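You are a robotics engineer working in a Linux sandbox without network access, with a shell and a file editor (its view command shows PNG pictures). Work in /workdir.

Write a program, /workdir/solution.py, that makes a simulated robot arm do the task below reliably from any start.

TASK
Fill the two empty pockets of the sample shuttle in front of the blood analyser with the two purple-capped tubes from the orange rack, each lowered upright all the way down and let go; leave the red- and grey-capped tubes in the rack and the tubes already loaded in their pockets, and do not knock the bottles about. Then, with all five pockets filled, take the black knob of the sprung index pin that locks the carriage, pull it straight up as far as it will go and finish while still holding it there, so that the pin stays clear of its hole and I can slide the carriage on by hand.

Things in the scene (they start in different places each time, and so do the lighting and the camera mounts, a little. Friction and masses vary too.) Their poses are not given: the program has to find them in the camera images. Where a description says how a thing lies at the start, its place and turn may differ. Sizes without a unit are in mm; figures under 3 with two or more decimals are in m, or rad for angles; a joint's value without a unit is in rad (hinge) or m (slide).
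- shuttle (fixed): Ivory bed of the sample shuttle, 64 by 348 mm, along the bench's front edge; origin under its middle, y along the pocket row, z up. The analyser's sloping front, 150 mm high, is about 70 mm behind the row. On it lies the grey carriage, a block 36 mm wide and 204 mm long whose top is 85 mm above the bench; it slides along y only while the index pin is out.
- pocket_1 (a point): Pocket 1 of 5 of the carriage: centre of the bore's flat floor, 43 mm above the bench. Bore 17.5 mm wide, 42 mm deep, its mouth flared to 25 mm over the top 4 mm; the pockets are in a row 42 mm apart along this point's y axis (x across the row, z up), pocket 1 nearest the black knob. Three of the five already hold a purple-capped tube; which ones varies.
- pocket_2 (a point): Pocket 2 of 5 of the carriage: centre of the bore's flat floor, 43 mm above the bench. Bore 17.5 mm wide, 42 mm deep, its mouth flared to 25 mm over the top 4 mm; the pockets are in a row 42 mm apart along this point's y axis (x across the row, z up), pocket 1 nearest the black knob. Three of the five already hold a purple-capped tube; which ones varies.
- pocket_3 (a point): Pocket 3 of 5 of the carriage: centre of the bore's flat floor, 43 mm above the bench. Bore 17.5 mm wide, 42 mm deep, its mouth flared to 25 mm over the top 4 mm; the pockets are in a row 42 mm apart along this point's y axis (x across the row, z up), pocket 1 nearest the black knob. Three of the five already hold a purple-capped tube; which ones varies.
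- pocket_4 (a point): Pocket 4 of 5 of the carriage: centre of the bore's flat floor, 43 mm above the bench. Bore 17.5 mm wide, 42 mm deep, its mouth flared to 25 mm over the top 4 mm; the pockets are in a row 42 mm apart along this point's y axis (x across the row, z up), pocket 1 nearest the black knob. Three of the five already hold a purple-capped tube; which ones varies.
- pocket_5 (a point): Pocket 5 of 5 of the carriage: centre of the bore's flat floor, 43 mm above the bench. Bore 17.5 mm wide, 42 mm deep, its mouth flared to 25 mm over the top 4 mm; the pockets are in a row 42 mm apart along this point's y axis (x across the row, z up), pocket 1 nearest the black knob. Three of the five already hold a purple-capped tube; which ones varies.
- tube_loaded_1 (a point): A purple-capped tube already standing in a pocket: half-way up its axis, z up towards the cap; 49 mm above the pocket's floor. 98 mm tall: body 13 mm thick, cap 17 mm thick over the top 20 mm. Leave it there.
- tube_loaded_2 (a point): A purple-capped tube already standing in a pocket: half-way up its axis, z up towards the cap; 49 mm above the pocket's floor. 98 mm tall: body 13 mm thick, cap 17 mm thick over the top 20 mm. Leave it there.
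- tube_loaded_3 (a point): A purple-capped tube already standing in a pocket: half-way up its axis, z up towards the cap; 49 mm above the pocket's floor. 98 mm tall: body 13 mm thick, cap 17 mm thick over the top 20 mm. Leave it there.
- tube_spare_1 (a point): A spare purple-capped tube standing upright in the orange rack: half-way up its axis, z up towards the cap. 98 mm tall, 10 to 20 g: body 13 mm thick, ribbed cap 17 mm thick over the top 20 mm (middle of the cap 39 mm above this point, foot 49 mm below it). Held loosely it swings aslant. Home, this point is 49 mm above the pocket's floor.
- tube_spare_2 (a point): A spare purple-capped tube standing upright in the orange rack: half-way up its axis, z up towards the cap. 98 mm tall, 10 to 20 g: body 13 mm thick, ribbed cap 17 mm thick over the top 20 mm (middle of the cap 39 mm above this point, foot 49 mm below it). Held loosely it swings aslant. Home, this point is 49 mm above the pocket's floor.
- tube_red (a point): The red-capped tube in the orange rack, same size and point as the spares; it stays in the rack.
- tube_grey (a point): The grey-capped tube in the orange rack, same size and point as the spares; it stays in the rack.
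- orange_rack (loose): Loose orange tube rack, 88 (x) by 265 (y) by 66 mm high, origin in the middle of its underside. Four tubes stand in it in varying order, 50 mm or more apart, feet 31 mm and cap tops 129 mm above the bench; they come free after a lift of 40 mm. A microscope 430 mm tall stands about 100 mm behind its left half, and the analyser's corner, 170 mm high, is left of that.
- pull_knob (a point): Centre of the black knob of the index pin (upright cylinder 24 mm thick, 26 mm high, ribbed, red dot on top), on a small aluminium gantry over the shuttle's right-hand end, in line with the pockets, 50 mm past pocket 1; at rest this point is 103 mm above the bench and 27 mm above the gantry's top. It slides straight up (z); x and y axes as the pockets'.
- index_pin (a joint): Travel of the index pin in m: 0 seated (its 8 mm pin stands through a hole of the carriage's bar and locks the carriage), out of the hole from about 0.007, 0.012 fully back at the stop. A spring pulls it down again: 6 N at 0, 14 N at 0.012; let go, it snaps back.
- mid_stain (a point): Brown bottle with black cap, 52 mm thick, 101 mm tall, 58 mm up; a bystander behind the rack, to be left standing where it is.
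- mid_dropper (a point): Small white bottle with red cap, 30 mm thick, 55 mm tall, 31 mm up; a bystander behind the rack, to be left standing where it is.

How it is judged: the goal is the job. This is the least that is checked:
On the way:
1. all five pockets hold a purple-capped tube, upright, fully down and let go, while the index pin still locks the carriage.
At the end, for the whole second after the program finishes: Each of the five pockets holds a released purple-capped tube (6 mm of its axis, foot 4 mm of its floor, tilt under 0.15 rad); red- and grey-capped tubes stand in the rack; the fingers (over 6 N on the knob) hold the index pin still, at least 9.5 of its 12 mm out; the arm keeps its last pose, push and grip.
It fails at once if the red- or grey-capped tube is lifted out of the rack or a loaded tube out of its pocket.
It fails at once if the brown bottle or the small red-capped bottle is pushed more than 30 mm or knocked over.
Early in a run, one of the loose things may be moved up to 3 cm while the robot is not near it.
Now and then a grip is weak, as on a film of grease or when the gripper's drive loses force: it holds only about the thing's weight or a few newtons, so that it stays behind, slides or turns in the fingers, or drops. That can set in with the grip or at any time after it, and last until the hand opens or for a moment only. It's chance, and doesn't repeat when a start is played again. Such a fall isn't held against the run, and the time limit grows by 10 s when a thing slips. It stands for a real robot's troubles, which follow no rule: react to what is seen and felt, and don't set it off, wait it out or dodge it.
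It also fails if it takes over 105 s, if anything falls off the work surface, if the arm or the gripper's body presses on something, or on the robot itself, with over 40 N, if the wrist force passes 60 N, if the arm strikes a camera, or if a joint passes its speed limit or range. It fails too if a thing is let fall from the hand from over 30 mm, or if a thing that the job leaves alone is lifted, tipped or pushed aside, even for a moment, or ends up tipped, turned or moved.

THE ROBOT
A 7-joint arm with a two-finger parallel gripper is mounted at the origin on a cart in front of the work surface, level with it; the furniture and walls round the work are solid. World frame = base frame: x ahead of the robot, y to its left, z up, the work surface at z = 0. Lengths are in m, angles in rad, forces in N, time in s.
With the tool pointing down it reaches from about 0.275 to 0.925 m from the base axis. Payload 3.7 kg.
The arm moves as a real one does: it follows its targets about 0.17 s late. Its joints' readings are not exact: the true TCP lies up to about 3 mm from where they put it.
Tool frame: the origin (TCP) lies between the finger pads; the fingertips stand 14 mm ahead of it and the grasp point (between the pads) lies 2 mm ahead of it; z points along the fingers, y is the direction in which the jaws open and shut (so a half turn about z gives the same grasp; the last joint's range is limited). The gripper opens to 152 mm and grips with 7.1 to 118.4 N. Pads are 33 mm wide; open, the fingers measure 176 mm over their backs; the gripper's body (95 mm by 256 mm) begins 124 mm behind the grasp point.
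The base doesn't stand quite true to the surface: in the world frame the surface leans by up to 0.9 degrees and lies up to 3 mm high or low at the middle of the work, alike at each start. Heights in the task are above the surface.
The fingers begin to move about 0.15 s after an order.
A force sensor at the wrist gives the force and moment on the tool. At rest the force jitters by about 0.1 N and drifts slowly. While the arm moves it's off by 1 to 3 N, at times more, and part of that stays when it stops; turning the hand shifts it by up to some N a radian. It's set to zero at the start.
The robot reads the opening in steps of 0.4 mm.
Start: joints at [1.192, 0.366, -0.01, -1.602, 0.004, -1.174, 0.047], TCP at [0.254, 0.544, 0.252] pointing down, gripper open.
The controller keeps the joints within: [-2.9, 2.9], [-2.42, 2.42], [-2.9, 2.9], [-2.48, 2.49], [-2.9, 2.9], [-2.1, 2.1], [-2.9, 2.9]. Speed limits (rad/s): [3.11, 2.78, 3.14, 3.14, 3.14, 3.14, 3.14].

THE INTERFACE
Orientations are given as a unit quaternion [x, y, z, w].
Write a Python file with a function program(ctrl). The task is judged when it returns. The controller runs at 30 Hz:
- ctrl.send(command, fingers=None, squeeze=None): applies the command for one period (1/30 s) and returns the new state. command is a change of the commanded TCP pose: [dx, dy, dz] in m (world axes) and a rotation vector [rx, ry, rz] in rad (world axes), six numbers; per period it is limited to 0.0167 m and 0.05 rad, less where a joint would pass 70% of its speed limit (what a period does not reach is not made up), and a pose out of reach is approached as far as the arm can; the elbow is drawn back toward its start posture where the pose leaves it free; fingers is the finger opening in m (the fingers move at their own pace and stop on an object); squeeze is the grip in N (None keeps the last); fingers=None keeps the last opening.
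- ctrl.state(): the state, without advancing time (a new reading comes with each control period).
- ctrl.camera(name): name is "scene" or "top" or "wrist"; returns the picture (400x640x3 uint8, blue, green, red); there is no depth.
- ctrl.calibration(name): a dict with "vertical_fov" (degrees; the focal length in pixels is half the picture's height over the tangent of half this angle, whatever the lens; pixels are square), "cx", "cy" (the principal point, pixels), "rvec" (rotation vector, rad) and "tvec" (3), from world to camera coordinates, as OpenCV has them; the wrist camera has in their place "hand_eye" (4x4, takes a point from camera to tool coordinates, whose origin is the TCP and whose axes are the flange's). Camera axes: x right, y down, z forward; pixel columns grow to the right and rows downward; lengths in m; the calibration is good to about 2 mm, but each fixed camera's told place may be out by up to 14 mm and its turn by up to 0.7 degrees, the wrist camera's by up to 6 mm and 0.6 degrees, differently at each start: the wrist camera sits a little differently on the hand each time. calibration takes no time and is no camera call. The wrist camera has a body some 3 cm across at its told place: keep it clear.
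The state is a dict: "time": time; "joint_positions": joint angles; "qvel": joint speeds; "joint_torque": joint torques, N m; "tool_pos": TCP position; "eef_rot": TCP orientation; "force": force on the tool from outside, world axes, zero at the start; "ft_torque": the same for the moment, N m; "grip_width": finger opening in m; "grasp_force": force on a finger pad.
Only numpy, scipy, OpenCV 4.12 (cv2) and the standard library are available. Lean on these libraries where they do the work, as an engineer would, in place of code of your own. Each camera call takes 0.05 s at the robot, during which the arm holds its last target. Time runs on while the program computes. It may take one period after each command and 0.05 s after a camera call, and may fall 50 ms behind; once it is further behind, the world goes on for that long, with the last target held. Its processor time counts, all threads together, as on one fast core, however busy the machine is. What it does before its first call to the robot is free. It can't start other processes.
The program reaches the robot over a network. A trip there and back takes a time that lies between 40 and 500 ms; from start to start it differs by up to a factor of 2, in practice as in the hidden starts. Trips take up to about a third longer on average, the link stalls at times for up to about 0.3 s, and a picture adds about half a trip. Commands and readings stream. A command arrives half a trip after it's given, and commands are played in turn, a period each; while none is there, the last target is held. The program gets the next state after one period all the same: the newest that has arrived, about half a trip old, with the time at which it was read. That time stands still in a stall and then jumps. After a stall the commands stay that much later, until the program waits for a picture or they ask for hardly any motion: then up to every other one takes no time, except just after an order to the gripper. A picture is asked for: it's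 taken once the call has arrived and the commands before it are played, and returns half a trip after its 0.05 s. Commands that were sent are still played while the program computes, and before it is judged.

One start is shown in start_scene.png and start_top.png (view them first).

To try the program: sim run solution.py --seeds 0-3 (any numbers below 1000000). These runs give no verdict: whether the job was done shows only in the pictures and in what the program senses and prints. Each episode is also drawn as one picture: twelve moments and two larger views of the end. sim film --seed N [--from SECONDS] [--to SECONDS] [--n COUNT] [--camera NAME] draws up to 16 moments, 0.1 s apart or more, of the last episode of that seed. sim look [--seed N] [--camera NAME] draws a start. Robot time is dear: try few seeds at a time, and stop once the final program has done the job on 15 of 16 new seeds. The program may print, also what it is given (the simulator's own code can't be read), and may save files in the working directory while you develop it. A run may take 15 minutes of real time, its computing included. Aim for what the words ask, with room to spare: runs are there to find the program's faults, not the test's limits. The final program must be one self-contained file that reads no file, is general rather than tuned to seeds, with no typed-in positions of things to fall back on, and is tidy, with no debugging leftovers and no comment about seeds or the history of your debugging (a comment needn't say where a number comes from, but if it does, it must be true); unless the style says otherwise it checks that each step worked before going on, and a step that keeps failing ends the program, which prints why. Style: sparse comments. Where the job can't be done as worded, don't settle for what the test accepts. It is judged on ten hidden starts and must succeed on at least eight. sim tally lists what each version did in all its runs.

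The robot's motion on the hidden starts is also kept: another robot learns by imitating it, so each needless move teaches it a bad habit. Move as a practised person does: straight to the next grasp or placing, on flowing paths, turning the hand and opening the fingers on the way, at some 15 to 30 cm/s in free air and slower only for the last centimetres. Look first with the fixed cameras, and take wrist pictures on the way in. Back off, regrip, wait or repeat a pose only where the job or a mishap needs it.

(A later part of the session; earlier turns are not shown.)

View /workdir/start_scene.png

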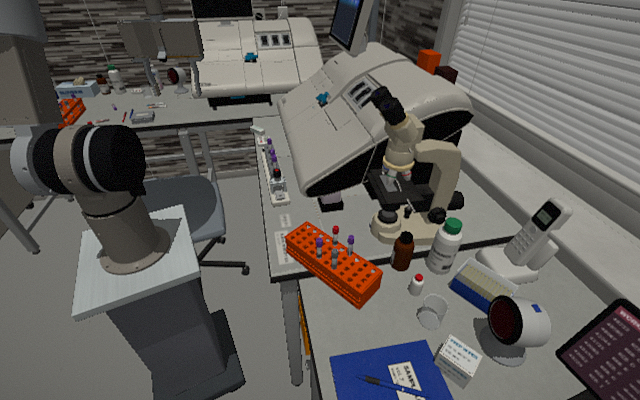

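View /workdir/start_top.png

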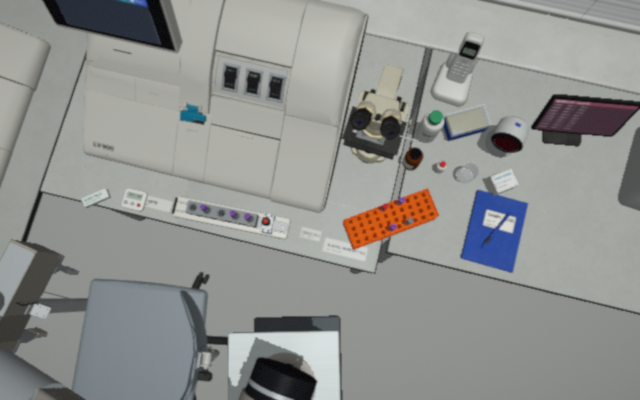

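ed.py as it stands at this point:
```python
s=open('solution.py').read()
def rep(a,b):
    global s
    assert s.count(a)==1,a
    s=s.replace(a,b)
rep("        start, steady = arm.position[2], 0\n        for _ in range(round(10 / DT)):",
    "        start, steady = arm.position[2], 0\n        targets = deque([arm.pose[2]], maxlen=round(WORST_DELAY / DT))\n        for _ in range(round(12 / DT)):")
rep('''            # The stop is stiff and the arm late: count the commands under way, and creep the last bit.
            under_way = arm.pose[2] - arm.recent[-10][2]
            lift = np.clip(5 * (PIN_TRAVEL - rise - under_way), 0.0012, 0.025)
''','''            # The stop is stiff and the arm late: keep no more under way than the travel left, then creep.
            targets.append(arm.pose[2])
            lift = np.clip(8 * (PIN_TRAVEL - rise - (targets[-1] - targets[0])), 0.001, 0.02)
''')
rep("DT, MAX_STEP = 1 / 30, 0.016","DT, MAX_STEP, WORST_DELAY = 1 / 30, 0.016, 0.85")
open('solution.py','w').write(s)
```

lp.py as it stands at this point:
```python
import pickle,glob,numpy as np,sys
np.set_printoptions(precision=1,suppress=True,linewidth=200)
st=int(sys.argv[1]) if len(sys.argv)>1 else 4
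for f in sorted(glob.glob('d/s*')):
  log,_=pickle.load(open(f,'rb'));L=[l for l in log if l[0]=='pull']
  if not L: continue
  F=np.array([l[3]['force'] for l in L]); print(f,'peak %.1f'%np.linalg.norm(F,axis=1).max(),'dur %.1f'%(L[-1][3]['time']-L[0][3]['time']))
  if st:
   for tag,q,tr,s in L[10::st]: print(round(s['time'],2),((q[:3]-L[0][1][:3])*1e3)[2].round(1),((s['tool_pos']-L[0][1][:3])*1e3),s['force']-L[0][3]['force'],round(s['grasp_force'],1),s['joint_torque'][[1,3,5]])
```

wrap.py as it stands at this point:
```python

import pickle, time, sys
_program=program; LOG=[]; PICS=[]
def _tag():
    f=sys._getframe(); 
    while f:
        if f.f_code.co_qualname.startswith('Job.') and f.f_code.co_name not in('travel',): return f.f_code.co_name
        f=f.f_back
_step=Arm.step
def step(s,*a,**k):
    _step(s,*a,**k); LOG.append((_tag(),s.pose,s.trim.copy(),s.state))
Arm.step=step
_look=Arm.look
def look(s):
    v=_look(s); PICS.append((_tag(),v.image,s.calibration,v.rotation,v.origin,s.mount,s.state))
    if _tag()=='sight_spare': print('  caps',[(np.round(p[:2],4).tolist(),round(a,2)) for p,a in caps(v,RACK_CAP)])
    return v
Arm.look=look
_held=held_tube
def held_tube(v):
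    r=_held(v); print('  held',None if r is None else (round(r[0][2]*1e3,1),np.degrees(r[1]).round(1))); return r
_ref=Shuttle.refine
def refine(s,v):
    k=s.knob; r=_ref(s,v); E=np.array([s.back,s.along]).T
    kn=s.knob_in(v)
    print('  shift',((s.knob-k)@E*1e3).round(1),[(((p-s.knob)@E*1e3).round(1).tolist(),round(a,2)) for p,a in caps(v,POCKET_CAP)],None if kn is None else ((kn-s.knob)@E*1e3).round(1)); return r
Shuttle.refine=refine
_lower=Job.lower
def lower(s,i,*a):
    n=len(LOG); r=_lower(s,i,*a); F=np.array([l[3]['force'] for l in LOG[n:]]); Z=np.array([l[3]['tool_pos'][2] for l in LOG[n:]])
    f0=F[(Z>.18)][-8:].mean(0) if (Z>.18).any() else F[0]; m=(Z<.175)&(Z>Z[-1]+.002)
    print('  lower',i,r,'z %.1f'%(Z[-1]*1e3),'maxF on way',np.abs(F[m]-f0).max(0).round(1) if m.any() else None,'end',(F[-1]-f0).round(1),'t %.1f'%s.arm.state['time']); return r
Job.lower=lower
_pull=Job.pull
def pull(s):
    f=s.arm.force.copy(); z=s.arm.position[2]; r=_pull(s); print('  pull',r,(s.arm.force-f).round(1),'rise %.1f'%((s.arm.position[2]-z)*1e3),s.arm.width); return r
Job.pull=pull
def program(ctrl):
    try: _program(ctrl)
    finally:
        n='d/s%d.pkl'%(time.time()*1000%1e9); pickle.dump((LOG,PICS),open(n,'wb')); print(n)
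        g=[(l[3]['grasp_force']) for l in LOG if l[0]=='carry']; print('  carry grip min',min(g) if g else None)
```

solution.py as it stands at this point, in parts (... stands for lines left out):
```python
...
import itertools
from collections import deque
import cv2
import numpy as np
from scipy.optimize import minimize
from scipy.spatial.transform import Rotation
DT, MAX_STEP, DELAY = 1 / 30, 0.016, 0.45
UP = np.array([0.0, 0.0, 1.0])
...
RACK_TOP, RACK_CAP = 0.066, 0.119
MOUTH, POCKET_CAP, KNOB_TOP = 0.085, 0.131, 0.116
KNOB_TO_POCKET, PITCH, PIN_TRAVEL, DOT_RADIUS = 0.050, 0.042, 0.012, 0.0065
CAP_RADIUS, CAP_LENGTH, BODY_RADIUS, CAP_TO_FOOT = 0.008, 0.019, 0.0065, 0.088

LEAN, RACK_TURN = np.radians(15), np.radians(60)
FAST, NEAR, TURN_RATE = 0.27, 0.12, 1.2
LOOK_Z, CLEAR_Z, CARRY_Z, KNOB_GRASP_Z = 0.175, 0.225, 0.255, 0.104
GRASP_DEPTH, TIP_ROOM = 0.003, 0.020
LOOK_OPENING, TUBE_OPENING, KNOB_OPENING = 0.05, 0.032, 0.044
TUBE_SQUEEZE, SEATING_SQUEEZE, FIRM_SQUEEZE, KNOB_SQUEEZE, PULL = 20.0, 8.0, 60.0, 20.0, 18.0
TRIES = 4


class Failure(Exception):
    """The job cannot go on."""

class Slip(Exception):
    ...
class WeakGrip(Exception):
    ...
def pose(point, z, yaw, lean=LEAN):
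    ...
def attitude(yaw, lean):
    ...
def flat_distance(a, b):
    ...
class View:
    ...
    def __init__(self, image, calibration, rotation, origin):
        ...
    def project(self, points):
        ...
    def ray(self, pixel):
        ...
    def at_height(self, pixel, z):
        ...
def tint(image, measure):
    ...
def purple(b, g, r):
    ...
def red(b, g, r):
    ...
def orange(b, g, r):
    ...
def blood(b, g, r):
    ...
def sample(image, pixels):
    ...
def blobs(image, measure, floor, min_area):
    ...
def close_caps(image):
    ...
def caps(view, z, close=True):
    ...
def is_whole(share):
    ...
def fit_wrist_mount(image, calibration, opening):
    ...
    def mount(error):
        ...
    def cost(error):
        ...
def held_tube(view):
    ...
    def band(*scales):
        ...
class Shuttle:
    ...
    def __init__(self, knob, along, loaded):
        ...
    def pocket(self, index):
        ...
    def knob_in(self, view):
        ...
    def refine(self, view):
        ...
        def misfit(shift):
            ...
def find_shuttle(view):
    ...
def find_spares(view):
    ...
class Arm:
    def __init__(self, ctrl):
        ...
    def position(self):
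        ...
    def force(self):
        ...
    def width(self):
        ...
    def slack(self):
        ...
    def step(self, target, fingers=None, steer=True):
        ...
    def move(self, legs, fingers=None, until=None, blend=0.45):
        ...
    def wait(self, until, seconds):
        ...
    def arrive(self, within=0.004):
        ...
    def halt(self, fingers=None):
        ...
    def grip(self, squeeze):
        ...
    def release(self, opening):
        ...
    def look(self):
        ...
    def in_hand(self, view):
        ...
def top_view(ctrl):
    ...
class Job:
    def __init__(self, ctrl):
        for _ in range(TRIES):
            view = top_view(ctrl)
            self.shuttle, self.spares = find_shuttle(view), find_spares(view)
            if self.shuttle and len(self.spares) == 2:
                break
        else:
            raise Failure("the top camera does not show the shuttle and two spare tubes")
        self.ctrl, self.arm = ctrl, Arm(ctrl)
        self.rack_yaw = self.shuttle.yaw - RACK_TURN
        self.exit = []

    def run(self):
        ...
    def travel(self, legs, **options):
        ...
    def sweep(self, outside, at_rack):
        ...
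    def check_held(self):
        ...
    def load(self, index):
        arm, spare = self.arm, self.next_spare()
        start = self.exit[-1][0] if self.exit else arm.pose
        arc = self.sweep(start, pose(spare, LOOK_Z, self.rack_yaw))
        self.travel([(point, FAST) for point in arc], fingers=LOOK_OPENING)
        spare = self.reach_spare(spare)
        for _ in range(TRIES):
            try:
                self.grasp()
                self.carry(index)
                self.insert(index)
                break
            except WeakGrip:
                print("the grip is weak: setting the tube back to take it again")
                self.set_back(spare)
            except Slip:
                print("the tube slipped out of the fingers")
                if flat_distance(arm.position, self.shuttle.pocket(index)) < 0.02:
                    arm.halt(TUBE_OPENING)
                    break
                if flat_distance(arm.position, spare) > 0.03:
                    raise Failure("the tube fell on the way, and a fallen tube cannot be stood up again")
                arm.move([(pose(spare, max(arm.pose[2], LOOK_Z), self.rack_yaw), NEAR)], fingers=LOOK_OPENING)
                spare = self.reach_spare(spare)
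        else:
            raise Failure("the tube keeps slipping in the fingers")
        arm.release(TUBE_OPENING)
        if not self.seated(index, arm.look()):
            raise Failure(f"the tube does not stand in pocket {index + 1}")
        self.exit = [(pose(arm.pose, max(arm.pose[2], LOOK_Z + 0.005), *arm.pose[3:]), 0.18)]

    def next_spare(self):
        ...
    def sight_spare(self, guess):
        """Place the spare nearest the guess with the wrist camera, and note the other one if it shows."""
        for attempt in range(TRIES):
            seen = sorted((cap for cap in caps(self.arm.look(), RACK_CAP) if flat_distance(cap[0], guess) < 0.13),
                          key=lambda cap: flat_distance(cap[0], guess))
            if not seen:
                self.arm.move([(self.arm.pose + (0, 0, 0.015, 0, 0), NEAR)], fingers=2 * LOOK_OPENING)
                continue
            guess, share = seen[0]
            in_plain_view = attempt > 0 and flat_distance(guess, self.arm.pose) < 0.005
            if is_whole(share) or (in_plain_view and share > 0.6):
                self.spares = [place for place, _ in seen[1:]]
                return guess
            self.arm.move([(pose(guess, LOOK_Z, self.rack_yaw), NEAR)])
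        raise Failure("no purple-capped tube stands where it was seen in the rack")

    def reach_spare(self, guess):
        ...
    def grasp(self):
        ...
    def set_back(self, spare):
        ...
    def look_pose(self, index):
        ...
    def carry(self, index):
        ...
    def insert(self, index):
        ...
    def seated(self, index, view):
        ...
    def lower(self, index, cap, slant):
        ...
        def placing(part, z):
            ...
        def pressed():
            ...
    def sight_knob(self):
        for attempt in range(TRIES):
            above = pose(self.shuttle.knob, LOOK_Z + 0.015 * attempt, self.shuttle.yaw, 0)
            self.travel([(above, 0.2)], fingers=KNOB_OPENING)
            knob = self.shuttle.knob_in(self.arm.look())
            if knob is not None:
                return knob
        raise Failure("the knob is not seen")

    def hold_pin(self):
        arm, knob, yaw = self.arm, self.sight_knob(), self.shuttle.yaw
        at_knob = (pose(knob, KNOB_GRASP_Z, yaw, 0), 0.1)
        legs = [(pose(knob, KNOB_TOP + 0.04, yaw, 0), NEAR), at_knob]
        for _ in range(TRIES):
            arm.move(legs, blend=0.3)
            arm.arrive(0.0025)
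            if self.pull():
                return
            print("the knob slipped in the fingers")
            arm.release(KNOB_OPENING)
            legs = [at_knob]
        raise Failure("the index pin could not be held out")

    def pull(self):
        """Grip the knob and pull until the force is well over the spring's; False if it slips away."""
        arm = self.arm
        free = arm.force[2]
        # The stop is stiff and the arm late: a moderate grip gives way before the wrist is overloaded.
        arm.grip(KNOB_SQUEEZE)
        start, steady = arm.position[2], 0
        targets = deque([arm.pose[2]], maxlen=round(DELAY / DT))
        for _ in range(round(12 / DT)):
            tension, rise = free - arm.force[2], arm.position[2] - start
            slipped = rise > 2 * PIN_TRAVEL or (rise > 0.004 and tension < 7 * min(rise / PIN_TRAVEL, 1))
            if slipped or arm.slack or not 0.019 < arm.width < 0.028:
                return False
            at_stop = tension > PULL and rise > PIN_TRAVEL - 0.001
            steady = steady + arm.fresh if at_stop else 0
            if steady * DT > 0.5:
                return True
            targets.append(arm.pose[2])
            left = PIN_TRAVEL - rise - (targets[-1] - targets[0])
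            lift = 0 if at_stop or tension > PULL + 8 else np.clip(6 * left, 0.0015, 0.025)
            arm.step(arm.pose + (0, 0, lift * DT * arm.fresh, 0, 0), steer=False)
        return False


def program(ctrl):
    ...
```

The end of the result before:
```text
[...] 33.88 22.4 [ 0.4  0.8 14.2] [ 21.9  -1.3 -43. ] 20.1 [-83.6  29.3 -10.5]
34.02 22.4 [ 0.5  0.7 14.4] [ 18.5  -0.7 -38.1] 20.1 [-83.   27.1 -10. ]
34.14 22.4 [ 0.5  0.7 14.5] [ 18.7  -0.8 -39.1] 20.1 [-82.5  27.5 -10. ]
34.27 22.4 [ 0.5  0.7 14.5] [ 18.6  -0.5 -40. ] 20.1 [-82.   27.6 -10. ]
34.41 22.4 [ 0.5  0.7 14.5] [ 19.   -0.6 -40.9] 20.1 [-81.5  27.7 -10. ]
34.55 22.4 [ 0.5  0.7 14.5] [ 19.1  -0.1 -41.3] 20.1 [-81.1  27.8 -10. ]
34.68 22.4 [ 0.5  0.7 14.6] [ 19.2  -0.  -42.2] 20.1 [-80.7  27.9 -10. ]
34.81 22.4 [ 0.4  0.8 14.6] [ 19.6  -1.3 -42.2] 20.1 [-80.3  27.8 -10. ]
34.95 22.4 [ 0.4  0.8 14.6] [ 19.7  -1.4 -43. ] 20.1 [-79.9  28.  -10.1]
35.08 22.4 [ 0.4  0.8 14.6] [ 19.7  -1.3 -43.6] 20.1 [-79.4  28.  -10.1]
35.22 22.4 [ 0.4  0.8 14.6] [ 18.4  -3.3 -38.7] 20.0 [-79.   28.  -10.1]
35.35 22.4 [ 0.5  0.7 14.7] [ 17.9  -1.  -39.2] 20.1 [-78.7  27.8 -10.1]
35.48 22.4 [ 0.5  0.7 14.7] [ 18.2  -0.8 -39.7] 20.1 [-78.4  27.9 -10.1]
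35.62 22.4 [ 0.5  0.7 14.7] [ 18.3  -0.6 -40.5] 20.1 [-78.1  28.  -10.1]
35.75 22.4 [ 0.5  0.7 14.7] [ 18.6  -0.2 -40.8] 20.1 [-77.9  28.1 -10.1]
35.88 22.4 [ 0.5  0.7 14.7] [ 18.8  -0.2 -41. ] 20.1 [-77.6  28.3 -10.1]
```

```bash
cd /workdir && mv d/s* old/ && cat > ed.py <<'E'
s=open('solution.py').read()
s=s.replace('''            arm.move(legs, blend=0.3)
            arm.arrive(0.0025)
            if self.pull''','''            arm.move(legs, blend=0.3)
            # Take up the joints' friction upwards before gripping, or the pull lags and drags sideways.
            arm.move([(arm.pose + (0, 0, 0.004, 0, 0), 0.03)], blend=0.1)
            arm.arrive(0.0025)
            if self.pull''')
s=s.replace("0.255, 0.104","0.255, 0.103").replace("60.0, 20.0, 18.0","60.0, 17.0, 18.0")
open('solution.py','w').write(s)
E
python ed.py
sed -i 's/L=\[l for l in log if l\[0\]==.pull.\]/k=[l[0] for l in log].index("pull");L=log[k:]/; s/for tag,q,tr,s in L\[10::st\]/for tag,q,tr,s in log[k-16::st][:36]/' lp.py
cat solution.py wrap.py inj4.py > i.py; sim run i.py --seeds 3006,2003 | grep -v drawn; python lp.py
```

```text
seed 3006: ran (37.28 s, 0.11 s of it while the program computed)
  peaks (forces smoothed over 0.04 s; joint_speed as a share of its limit): {'wrist_N': 40.17, 'joint_speed': 0.27}
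  printed:
      caps [([0.4281, -0.4009], 1.04), ([0.4861, -0.3872], 0.83)]
      held (np.float64(-6.0), np.float64(14.3))
      shift [ 2.6 -0.8] [([20.5, 216.5], 2.77), ([-0.0, 92.0], 1.06), ([1.0, 171.3], 0.53)] None
      lower 2 True z 125.2 maxF on way [0.8 1.2 1.8] end [ 0.4  0.4 15. ] t 13.3
      caps [([0.4881, -0.3885], 1.03)]
      held (np.float64(-1.0), np.float64(15.0))
      shift [-1.5  0.8] [([24.7, 125.7], 2.75), ([0.3, 87.6], 0.51)] [0. 0.]
      lower 0 True z 127.2 maxF on way [ 1.   0.7 11.1] end [ 0.   0.2 15.4] t 25.6
      pull True [ 14.1  -1.2 -32.4] rise 13.8 0.0236
    done: five pockets filled, index pin held at its stop
    d/s226340214.pkl
      carry grip min 19.952423432841897
seed 2003: ran (34.22 s, 0.11 s of it while the program computed)
  peaks (forces smoothed over 0.04 s; joint_speed as a share of its limit): {'wrist_N': 43.36, 'joint_speed': 0.27}
  printed:
      caps [([0.4266, -0.4016], 1.02)]
      held (np.float64(-7.7), np.float64(14.8))
      shift [ 8.4 -5.1] [([14.7, 225.5], 2.72), ([0.0, 50.0], 1.03), ([1.9, 175.1], 0.9)] None
      lower 2 True z 124.2 maxF on way [0.9 0.7 1. ] end [ 0.2  0.4 17.5] t 12.5
      caps [([0.4712, -0.338], 1.02)]
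      held (np.float64(-1.7), np.float64(14.5))
      shift [-0.9  0.2] [([25.4, 169.5], 2.61), ([0.4, 50.1], 1.05), ([3.3, 129.0], 0.61)] [-0.4 -0.1]
      lower 1 True z 128.0 maxF on way [1.3 0.9 1.3] end [-0.2 -0.  16.2] t 23.5
      pull True [ 11.6  -4.3 -26.2] rise 8.7 0.0236
    done: five pockets filled, index pin held at its stop
    d/s226336649.pkl
      carry grip min 19.887941842898726
2 run
d/s226336649.pkl peak 44.2 dur 5.4
26.82 3.7 [-0.1 -1.4 48.9] [0.6 0.3 0.9] 0.0 [6.9 4.1 2.8]
26.96 -3.4 [-0.5 -0.7 34.8] [-0.3 -0.1  1.2] 0.0 [2.5 3.7 2.8]
27.09 -3.9 [-0.4  0.1 21.5] [-0.5 -0.4  0.9] 0.0 [3.1 3.1 2.8]
27.23 -0.6 [-0.5  0.8  8. ] [-0.2 -0.4  0.1] 0.0 [-5.2  3.6  2.6]
27.36 0.0 [-0.8  1.2 -0.3] [0. 0. 0.] 0.0 [-15.5   4.    2.4]
27.5 0.0 [-0.6  1.1 -2.8] [0.4 0.1 1. ] 0.0 [-15.    4.4   2.2]
27.62 0.0 [-0.9  0.6 -2.7] [0.2 0.1 1.4] 0.0 [-43.2  11.4  -0.8]
27.76 0.0 [-1.3  0.7 -2.6] [0.4 0.  1.2] 0.0 [-57.4  18.2  -2.7]
27.89 0.0 [-0.7  0.5 -2.2] [ 27.5 -10.   -6.5] 23.3 [-68.6  15.7  -6. ]
28.02 3.3 [-0.2  0.4 -1.9] [ 8.  -4.6 -6. ] 17.0 [-65.4  21.7  -4.5]
28.16 6.7 [-0.3  0.4 -1.9] [ 9.7 -3.6 -6. ] 17.0 [-61.7  23.5  -4.7]
28.29 9.5 [-0.1  0.3 -1.7] [ 6.4 -3.1 -6.3] 17.0 [-69.6  24.8  -5.6]
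28.42 11.0 [-0.2  0.4 -0.8] [ 7.9 -3.3 -7.1] 17.0 [-82.8  24.7  -5.8]
28.56 12.3 [-0.1  0.4  2.3] [ 7.7 -3.5 -8.1] 17.0 [-77.1  25.2  -5.9]
28.69 13.0 [-0.1  0.4  5.3] [  8.2  -4.4 -10.4] 17.0 [-74.4  25.5  -6. ]
28.82 13.3 [-0.1  0.5  7.2] [  8.5  -4.7 -11.7] 17.0 [-76.7  25.9  -6.1]
28.96 13.5 [-0.1  0.5  8.5] [  8.4  -4.6 -12.4] 17.0 [-76.6  26.   -6.1]
29.09 13.7 [-0.1  0.5  9.3] [  8.9  -4.9 -12.7] 17.0 [-77.   26.2  -6.2]
29.23 13.8 [-0.1  0.5  9.8] [  9.4  -4.1 -16.9] 17.0 [-78.4  26.9  -6.4]
29.36 13.9 [-0.1  0.6  9.9] [ 10.4  -4.5 -20.9] 17.0 [-80.5  27.6  -6.8]
29.5 13.9 [-0.1  0.6  9.9] [ 10.9  -4.2 -23.6] 17.0 [-81.3  28.1  -7. ]
29.62 13.9 [-0.1  0.6 10. ] [ 11.1  -4.2 -24.9] 17.1 [-80.9  28.3  -7.2]
29.76 13.9 [-0.1  0.6 10. ] [ 11.4  -3.7 -26.1] 17.1 [-80.3  28.5  -7.1]
29.89 13.9 [-0.1  0.6 10. ] [ 11.7  -3.7 -27.3] 17.1 [-79.8  28.7  -7.2]
30.02 13.9 [-0.1  0.7 10. ] [ 12.   -3.6 -28. ] 17.1 [-79.1  28.9  -7.2]
30.17 13.9 [-0.1  0.7 10. ] [ 12.5  -3.3 -29.3] 17.1 [-78.5  29.   -7.2]
30.29 13.9 [-0.1  0.7 10.1] [ 12.3  -3.1 -30.1] 17.1 [-78.   29.1  -7.1]
30.43 13.9 [-0.1  0.7 10.1] [ 12.3  -4.6 -30.6] 17.1 [-77.4  29.1  -7.2]
30.57 13.9 [-0.1  0.7 10.1] [ 12.6  -4.6 -31.3] 17.1 [-77.   29.1  -7.2]
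30.69 13.9 [-0.1  0.7 10.1] [ 12.7  -4.7 -31.8] 17.1 [-76.5  29.3  -7.2]
30.82 13.9 [-0.1  0.7 10.1] [ 12.8  -5.  -32.5] 17.1 [-76.1  29.3  -7.2]
30.96 13.9 [-0.1  0.8 10.2] [ 12.9  -4.7 -33.6] 17.1 [-75.6  29.4  -7.2]
31.1 13.9 [-0.1  0.8 10.2] [ 13.1  -5.  -33.9] 17.1 [-75.2  29.5  -7.3]
31.23 13.9 [-0.1  0.8 10.2] [ 13.2  -4.8 -34.3] 17.1 [-74.9  29.6  -7.3]
31.36 13.9 [-0.2  0.8 10.2] [ 13.4  -5.1 -35. ] 17.1 [-74.4  29.7  -7.2]
31.49 13.9 [-0.2  0.8 10.2] [ 13.4  -5.  -35.3] 17.1 [-74.1  29.8  -7.3]
d/s226340214.pkl peak 40.7 dur 5.4
29.87 3.7 [-0.6 -0.1 36.2] [-0.3  0.4  0. ] 0.0 [1.9 3.7 2.8]
30.0 -3.4 [-0.3  0.4 23.1] [-0.3 -0.3  0.4] 0.0 [2.5 3.3 2.8]
30.13 -3.9 [-0.2  0.8 10.6] [-0.4  0.4  0.1] 0.0 [-2.9  3.4  2.6]
30.27 -0.6 [-0.4  0.9  0.8] [-0.   0.1 -0.4] 0.0 [-15.5   4.1   2.4]
30.4 0.0 [-0.3  0.8 -2.7] [0. 0. 0.] 0.0 [-13.7   3.8   2.3]
30.53 0.0 [-0.4  0.7 -2.7] [-0.2  0.3  0.5] 0.0 [-38.5  10.5  -0.1]
30.67 0.0 [-0.6  0.4 -2.6] [0.5 0.3 0.2] 0.0 [-53.9  17.3  -2.9]
30.74 0.0 [-1.7  0.4 -2.6] [-0.4  0.1  0.4] 0.0 [-60.8  20.9  -2.4]
30.74 0.0 [-1.7  0.4 -2.6] [-0.4  0.1  0.4] 0.0 [-60.8  20.9  -2.4]
31.07 0.0 [ 0.5 -0.2 -1.8] [10.3 -1.2 -6.3] 17.0 [-63.6  21.1  -4.7]
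31.19 3.3 [ 0.5 -0.2 -1.8] [10.5 -1.1 -6.1] 17.0 [-62.7  21.6  -4.8]
31.32 6.7 [ 0.4 -0.2 -1.8] [11.5 -2.1 -6.2] 17.0 [-58.4  23.5  -4.9]
31.46 9.6 [ 0.6 -0.2 -1.6] [ 8.2 -1.9 -6.2] 17.0 [-53.7  24.1  -5. ]
31.6 11.3 [ 0.6 -0.2 -1.4] [ 8.1 -1.3 -6.4] 17.0 [-67.5  25.3  -5.8]
31.73 13.6 [ 0.6 -0.2 -0.2] [ 8.7 -1.2 -7.5] 17.0 [-85.   24.6  -6.1]
31.87 15.4 [ 0.6 -0.1  2.7] [ 9.  -1.6 -9.3] 17.0 [-78.7  25.   -6.2]
32.0 15.9 [ 0.6 -0.1  5.5] [  9.   -1.9 -10.7] 17.0 [-76.5  25.4  -6.2]
32.13 16.1 [ 0.6 -0.1  7.5] [  9.3  -1.9 -12.6] 17.0 [-79.8  25.8  -6.4]
32.27 16.3 [ 0.6 -0.1  9.6] [  9.8  -2.2 -13.6] 17.0 [-79.3  26.   -6.5]
32.4 16.3 [ 0.5  0.3 10.4] [ 13.6  -4.9 -32.7] 17.1 [-87.3  30.8  -8.2]
32.53 16.3 [ 0.6  0.2 11. ] [ 13.5  -2.2 -32.5] 17.1 [-87.4  29.   -8. ]
32.65 16.3 [ 0.6  0.2 11.3] [ 13.3  -1.9 -32.2] 17.1 [-87.2  29.3  -7.9]
32.79 16.3 [ 0.6  0.1 11.6] [ 13.5  -1.1 -32.2] 17.0 [-86.7  29.4  -7.9]
32.93 16.3 [ 0.6  0.2 11.7] [ 13.5  -2.4 -32.1] 17.0 [-85.8  29.3  -7.9]
33.06 16.3 [ 0.6  0.2 11.7] [ 13.7  -2.2 -34.1] 17.0 [-85.1  29.5  -7.9]
33.19 16.3 [ 0.5  0.2 11.7] [ 14.1  -2.5 -34.8] 17.1 [-84.3  29.6  -8. ]
33.33 16.3 [ 0.5  0.2 11.7] [ 14.5  -2.3 -36.1] 17.1 [-83.5  29.8  -7.9]
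33.47 16.3 [ 0.6  0.2 11.8] [ 13.3  -2.2 -32.4] 17.0 [-82.8  29.2  -8. ]
33.59 16.3 [ 0.6  0.2 11.9] [ 13.5  -1.9 -34.1] 17.0 [-82.2  29.9  -8. ]
33.73 16.3 [ 0.6  0.2 11.9] [ 13.9  -1.8 -35.1] 17.0 [-81.5  30.1  -8. ]
33.87 16.3 [ 0.5  0.2 11.9] [ 14.3  -1.5 -35.6] 17.1 [-80.9  30.3  -8. ]
34.0 16.3 [ 0.5  0.2 11.9] [ 14.9  -1.2 -36.3] 17.1 [-80.3  30.5  -8.1]
34.12 16.3 [ 0.5  0.2 11.9] [ 15.8  -2.4 -36. ] 17.1 [-79.8  30.7  -8.1]
34.27 16.3 [ 0.5  0.2 11.9] [ 16.1  -2.8 -36.5] 17.1 [-79.2  31.   -8.1]
34.4 16.3 [ 0.6  0.2 12.1] [ 13.3  -1.7 -32.5] 17.0 [-78.7  29.5  -7.9]
34.53 16.3 [ 0.6  0.2 12.1] [ 13.1  -1.6 -33.2] 17.0 [-78.2  29.9  -7.8]
```

```bash
cd /workdir && mv d/s* old/ && cat > ed.py <<'E'
s=open('solution.py').read()
s=s.replace('''            # Take up the joints' friction upwards before gripping, or the pull lags and drags sideways.
            arm.move([(arm.pose + (0, 0, 0.004, 0, 0), 0.03)], blend=0.1)
''','')
s=s.replace("0.255, 0.103","0.255, 0.104")
s=s.replace('''        for _ in range(TRIES):
            arm.move(legs, blend=0.3)
            arm.arrive(0.0025)
            if self.pull():''','''        for attempt in range(TRIES):
            arm.move(legs, blend=0.3)
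            arm.arrive(0.0025)
            if self.pull(KNOB_SQUEEZE + 3 * attempt):''')
s=s.replace("def pull(self):","def pull(self, squeeze):").replace("arm.grip(KNOB_SQUEEZE)","arm.grip(squeeze)")
s=s.replace('''            lift = 0 if at_stop or tension > PULL + 8 else np.clip(6 * left, 0.0015, 0.025)
''','''            lift = 0 if at_stop else np.clip(6 * left, 0.0015, 0.025)
            if at_stop and tension > PULL + 8:
                lift = -0.002
''')
open('solution.py','w').write(s)
w=open('wrap.py').read()
w=w.replace("def pull(s):","def pull(s,q):").replace("_pull(s);","_pull(s,q);")
open('wrap.py','w').write(w)
for n,p in (('inj3.py','3'),('inj4.py','4')):
    w=open(n).read().replace("def p%s(s):"%p,"def p%s(s,sq):"%p).replace("_p%s(s)"%p,"_p%s(s,sq)"%p); open(n,'w').write(w)
E
python ed.py
cat > inj5.py <<'E'

_gr=Arm.grip
def gr(s,q): _gr(s,7.1 if q==KNOB_SQUEEZE else q)
Arm.grip=gr
E
python - <<'E'
import pickle,glob,numpy as np
r=[]
for f in sorted(glob.glob('old/s*')):
  log,_=pickle.load(open(f,'rb'))
  t=[l[0] for l in log]
  for k in range(1,len(t)):
    if t[k-1]=='lower' and t[k]!='lower': r.append(round(max(l[3]['force'][2] for l in log[k-6:k+8])-log[k-45][3]['force'][2],1))
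print(sorted(r))
E
cat solution.py wrap.py inj3.py inj4.py > i.py; cat solution.py wrap.py inj5.py inj4.py > j.py; (sim run i.py --seeds 3001; sim run j.py --seeds 2005) | grep -v drawn; python lp.py 5
```

```text
[np.float64(8.6), np.float64(9.1), np.float64(11.4), np.float64(12.8), np.float64(13.8), np.float64(14.0), np.float64(14.0), np.float64(14.5), np.float64(14.7), np.float64(14.7), np.float64(15.1), np.float64(15.3), np.float64(15.5), np.float64(15.7), np.float64(15.7), np.float64(15.9), np.float64(15.9), np.float64(16.2), np.float64(16.2), np.float64(16.4), np.float64(16.5), np.float64(16.5), np.float64(16.6), np.float64(16.6), np.float64(16.6), np.float64(16.6), np.float64(16.6), np.float64(16.7), np.float64(16.8), np.float64(17.0), np.float64(17.2), np.float64(17.3), np.float64(17.4), np.float64(17.4), np.float64(17.4), np.float64(17.5), np.float64(17.5), np.float64(17.6), np.float64(17.6), np.float64(17.9), np.float64(17.9), np.float64(18.0), np.float64(18.0), np.float64(18.0), np.float64(18.0), np.float64(18.5), np.float64(18.6), np.float64(18.6), np.float64(18.6), np.float64(18.6), np.float64(19.0), np.float64(19.0), np.float64(19.7), np.float64(20.7), np.float64(23.1), np.float64(27.2), np.float64(28.0), np.float64(28.6), np.float64(28.7), np.float64(29.9), np.float64(30.6), np.float64(31.4), np.float64(31.5), np.float64(33.3), np.float64(38.3), np.float64(40.0)]
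seed 3001: ran (34.93 s, 0.1 s of it while the program computed)
  peaks (forces smoothed over 0.04 s; joint_speed as a share of its limit): {'wrist_N': 43.96, 'joint_speed': 0.27}
  printed:
      caps [([0.4506, -0.3871], 1.03), ([0.4556, -0.3363], 1.04)]
      held (np.float64(-4.3), np.float64(14.3))
      shift [-0.9  4.8] [([18.8, 172.4], 2.8), ([4.9, 219.2], 0.62), ([3.1, 128.4], 0.43)] [0. 0.]
      lower 1 True z 125.0 maxF on way [1.1 0.8 1.5] end [ 0.3  0.2 15.5] t 12.5
      caps [([0.449, -0.388], 1.02)]
      held (np.float64(-2.9), np.float64(14.5))
      shift [-0.4 -0.2] [([19.4, 132.2], 2.7), ([1.5, 87.1], 0.74), ([4.9, 179.2], 0.65)] [0. 0.]
      lower 0 True z 127.6 maxF on way [2.6 0.6 1.4] end [ 0.6  0.  16.4] t 23.9
      pull True [ 17.1  -3.  -32.9] rise 15.1 0.0236
    done: five pockets filled, index pin held at its stop
    d/s226398296.pkl
      carry grip min 19.850445287302136
1 run
seed 2005: ran (40.28 s, 0.12 s of it while the program computed)
  peaks (forces smoothed over 0.04 s; joint_speed as a share of its limit): {'wrist_N': 29.35, 'joint_speed': 0.25}
  printed:
      caps [([0.5064, -0.3687], 1.07), ([0.5196, -0.3266], 0.19)]
      held (np.float64(-5.3), np.float64(14.8))
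      shift [ -1.2 -13.1] [([21.2, 310.3], 2.73), ([-0.0, 134.0], 1.1)] None
      lower 4 True z 125.2 maxF on way [2.7 1.2 6.8] end [ 0.1  0.4 14.2] t 13.8
      caps [([0.5183, -0.3199], 1.0)]
      held (np.float64(1.7), np.float64(13.2))
      shift [-0.4  0.6] [([20.7, 247.6], 2.41), ([-0.2, 91.9], 1.07), ([0.2, 134.1], 1.08), ([2.1, 211.4], 0.44)] None
      lower 3 True z 132.4 maxF on way [3.1 1.2 9.7] end [-0.4  0.8 14.5] t 26.3
      pull False [-0.3 -0.2  0.2] rise -0.8 0.024
    the knob slipped in the fingers
      pull True [ 14.9   5.9 -23.9] rise 12.2 0.0236
    done: five pockets filled, index pin held at its stop
    d/s226469030.pkl
      carry grip min 1.347555611282587
1 run
d/s226398296.pkl peak 44.6 dur 5.9
27.03 12.9 [-0.2 -0.7 42. ] [-0.5 -0.1  0.1] 0.0 [4.  3.8 2.8]
27.19 1.2 [-0.2  0.1 26.1] [-0.4  0.1  1. ] 0.0 [4.7 3.1 2.7]
27.36 0.0 [-0.3  0.6 10.4] [-0.2 -0.2  0.8] 0.0 [-6.1  3.6  2.5]
27.52 0.0 [-0.6  0.7  1.8] [-0.1 -0.1  0.1] 0.0 [-12.4   3.6   2.4]
27.69 0.0 [0.  0.6 1. ] [0.1 0.2 0.9] 0.0 [-1.   3.6  2.4]
27.84 0.0 [-0.1  0.6  1.1] [-0.2  0.2  0.6] 0.0 [5.2 5.4 2.5]
28.02 0.0 [0.6 0.2 0.8] [ 4.5 -0.2 12.5] 16.6 [1.6 7.8 0.8]
28.19 4.2 [0.5 0.2 0.8] [ 5.   0.  13.3] 17.0 [6.3 8.7 0.8]
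28.36 8.3 [0.5 0.2 0.8] [ 5.9 -0.8 11.8] 17.0 [ 9.9 10.2  0.5]
28.52 10.9 [0.4 0.2 0.8] [ 6.5 -0.6 10.5] 17.0 [ 9.5 11.5  0.2]
28.69 14.3 [0.3 0.1 0.6] [ 8.4  0.4 20. ] 17.0 [-4.  15.  -1.2]
28.85 18.1 [0.4 0.2 0.8] [7.2 1.4 9.2] 17.0 [-41.1  20.7  -5.3]
29.02 20.9 [0.3 0.4 1.8] [11.6  0.1 -6.2] 17.0 [-81.2  21.1  -7.4]
29.2 22.8 [0.4 0.5 4.3] [12.1 -0.1 -7.5] 17.0 [-74.4  21.5  -7.6]
29.36 24.1 [0.4 0.5 7.2] [12.2 -0.7 -9.4] 17.0 [-75.5  22.   -7.8]
29.52 24.6 [ 0.4  0.6 10.7] [ 13.1  -1.4 -12.2] 17.0 [-74.5  22.4  -7.9]
29.69 24.9 [ 0.4  0.7 13.6] [ 14.5  -0.  -24.7] 17.0 [-75.4  24.1  -8.4]
29.87 24.6 [ 0.3  0.8 14.7] [ 17.2  -3.1 -32.9] 17.1 [-84.4  26.   -9.6]
30.02 24.3 [ 0.3  0.7 16.1] [ 16.7  -3.3 -32.8] 17.1 [-82.5  26.2  -9.5]
30.2 23.9 [ 0.3  0.7 16.9] [ 17.   -3.1 -32.8] 17.1 [-82.8  26.4  -9.6]
30.66 23.9 [ 0.2  0.6 17.2] [ 18.3  -1.8 -34. ] 17.1 [-72.5  25.8  -8.7]
30.82 23.9 [ 0.2  0.6 17.3] [ 19.1  -1.4 -35.3] 17.1 [-70.3  25.8  -8.4]
30.99 23.9 [ 0.2  0.6 17.3] [ 19.9  -1.  -36.6] 17.1 [-69.1  26.1  -8.4]
31.16 23.9 [ 0.1  0.7 17.3] [ 21.2  -2.7 -36.5] 17.1 [-68.2  26.4  -8.4]
31.33 23.9 [ 0.1  0.7 17.3] [ 21.8  -3.  -37.7] 17.1 [-67.2  26.8  -8.5]
31.49 23.9 [ 0.3  0.6 17.5] [ 17.6  -1.7 -33.2] 17.1 [-66.4  25.9  -8.4]
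31.66 23.9 [ 0.2  0.6 17.5] [ 18.3  -1.3 -34.5] 17.1 [-65.6  26.2  -8.4]
31.82 23.9 [ 0.2  0.6 17.5] [ 19.   -1.6 -35.1] 17.1 [-64.7  26.4  -8.5]
31.99 23.9 [ 0.2  0.6 17.6] [ 19.6  -3.1 -34.8] 17.1 [-64.   26.7  -8.5]
32.17 23.9 [ 0.1  0.6 17.6] [ 20.4  -2.8 -35.9] 17.1 [-63.3  27.   -8.5]
32.33 23.9 [ 0.1  0.6 17.6] [ 21.   -2.9 -36.3] 17.1 [-62.8  27.2  -8.5]
32.5 23.9 [ 0.1  0.7 17.6] [ 21.5  -3.2 -36.8] 17.1 [-62.1  27.4  -8.5]
32.66 23.9 [ 0.3  0.5 17.8] [ 16.6  -2.  -32.6] 17.1 [-61.5  26.2  -8.5]
32.83 23.9 [ 0.3  0.5 17.8] [ 17.2  -1.7 -33.4] 17.1 [-61.   26.4  -8.5]
32.99 23.9 [ 0.3  0.5 17.8] [ 17.6  -1.7 -34.1] 17.1 [-60.5  26.5  -8.5]
33.17 23.9 [ 0.2  0.5 17.8] [ 17.8  -1.8 -34.6] 17.1 [-60.   26.8  -8.5]
d/s226469030.pkl peak 29.2 dur 7.8
30.51 9.8 [ 0.  -3.2 44.6] [ 0.4 -0.4 -0.1] 0.0 [1.6 4.  2.7]
30.68 0.5 [-0.4 -2.  25.3] [-0.4 -0.7  0.5] 0.0 [0.2 3.2 2.7]
30.84 0.0 [-0.4 -0.5 10.2] [ 0.2  0.4 -0.9] 0.0 [-8.9  3.7  2.5]
31.02 0.0 [-0.3  0.7  1.8] [ 0.1 -0.2  0.1] 0.0 [-12.8   3.6   2.4]
31.18 0.0 [0.4 1.  1.1] [-0.1  0.   0.2] 0.0 [-5.3  2.9  2.4]
31.34 0.0 [0.5 1.2 1. ] [-0.2 -0.2  0.1] 0.0 [-2.2  3.3  2.5]
31.51 0.0 [0.5 1.2 1. ] [-0.2 -0.4  0.4] 3.6 [1.3 3.4 2.5]
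31.68 0.0 [0.5 1.3 1. ] [-0.2 -1.2  0.9] 7.1 [4.6 3.1 2.5]
31.84 0.0 [0.5 1.3 0.8] [ 1.2 -0.3  0.1] 0.0 [-1.1  2.6  2.6]
32.01 0.0 [0.2 1.3 0.4] [ 0.1 -0.2  0.3] 0.0 [-4.9  1.7  2.8]
32.17 0.0 [0.2 1.7 0.3] [ 0.1 -0.1  0.5] 0.0 [-8.8  0.7  2.9]
32.34 0.0 [0.1 1.1 0.4] [ 0.5 -0.2  0.6] 0.0 [-12.5  -0.2   3.1]
32.52 0.0 [-0.6 -0.   0.1] [-0.3 -0.1  0.3] 0.0 [-16.3   3.4   2.3]
32.68 0.0 [-0.7 -0.4  0.1] [ 0.1 -0.   0.3] 0.0 [-19.5   4.3   2.1]
32.84 1.7 [-0.1 -0.6  0.2] [ 3.3  0.1 -0.7] 20.0 [-21.3   6.1   0.6]
33.02 5.8 [-0.1 -0.6  0.2] [ 3.1 -0.2 -0.8] 20.0 [-26.1   9.5  -0.7]
33.18 9.6 [-0.3 -0.6  0.2] [ 8.7  0.6 -3.8] 20.0 [-70.4  20.6  -5.7]
33.34 11.8 [-0.4 -0.6  1.6] [11.6  4.3 -6.4] 20.0 [-79.9  21.5  -7.4]
33.51 13.3 [-0.3 -0.6  5.1] [12.   4.  -9.1] 20.0 [-74.4  22.1  -7.3]
33.67 14.5 [-0.3 -0.6  7.4] [ 11.6   4.5 -11. ] 20.0 [-75.9  22.5  -7.6]
33.85 15.2 [-0.3 -0.6  8.9] [ 12.6   4.2 -12. ] 20.0 [-76.8  22.8  -7.6]
34.02 15.7 [-0.3 -0.6  9.9] [ 12.8   4.1 -12.3] 20.0 [-76.8  22.8  -7.7]
34.17 16.1 [-0.3 -0.5 10.6] [ 12.5   4.4 -12.2] 20.0 [-77.   22.9  -7.7]
34.34 16.3 [-0.3 -0.5 11.1] [ 13.    4.3 -12.7] 20.0 [-77.2  23.   -7.8]
34.51 16.6 [-0.3 -0.5 11.4] [ 13.1   4.  -12.9] 20.0 [-77.3  23.   -7.9]
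34.67 16.8 [-0.3 -0.5 11.6] [ 13.1   4.3 -13. ] 20.0 [-77.5  23.   -7.8]
34.85 17.1 [-0.3 -0.5 11.9] [ 13.2   4.3 -13.2] 20.0 [-77.5  23.1  -7.8]
35.01 17.3 [-0.3 -0.5 12.1] [ 13.1   4.4 -13. ] 20.0 [-77.6  23.1  -7.9]
35.17 17.6 [-0.3 -0.5 12.3] [ 13.3   4.5 -15.6] 20.0 [-78.2  23.5  -8.1]
35.34 17.8 [-0.3 -0.5 12.4] [ 14.1   5.1 -18.3] 20.0 [-79.8  24.1  -8.3]
35.5 17.8 [-0.3 -0.5 12.4] [ 14.7   5.8 -21.4] 20.0 [-81.   24.7  -8.7]
35.67 17.8 [-0.3 -0.5 12.5] [ 15.2   6.2 -23.4] 20.0 [-81.7  24.9  -8.8]
35.84 17.8 [-0.3 -0.5 12.5] [ 15.4   6.2 -23.3] 20.0 [-81.8  25.   -8.8]
36.01 17.8 [-0.3 -0.5 12.5] [ 15.3   6.3 -23.3] 20.0 [-81.8  25.   -8.8]
36.17 17.8 [-0.3 -0.5 12.5] [ 15.4   6.1 -23.4] 20.0 [-81.9  25.   -8.8]
36.34 17.8 [-0.3 -0.5 12.5] [ 15.4   6.1 -23.5] 20.0 [-81.8  25.   -8.8]
```

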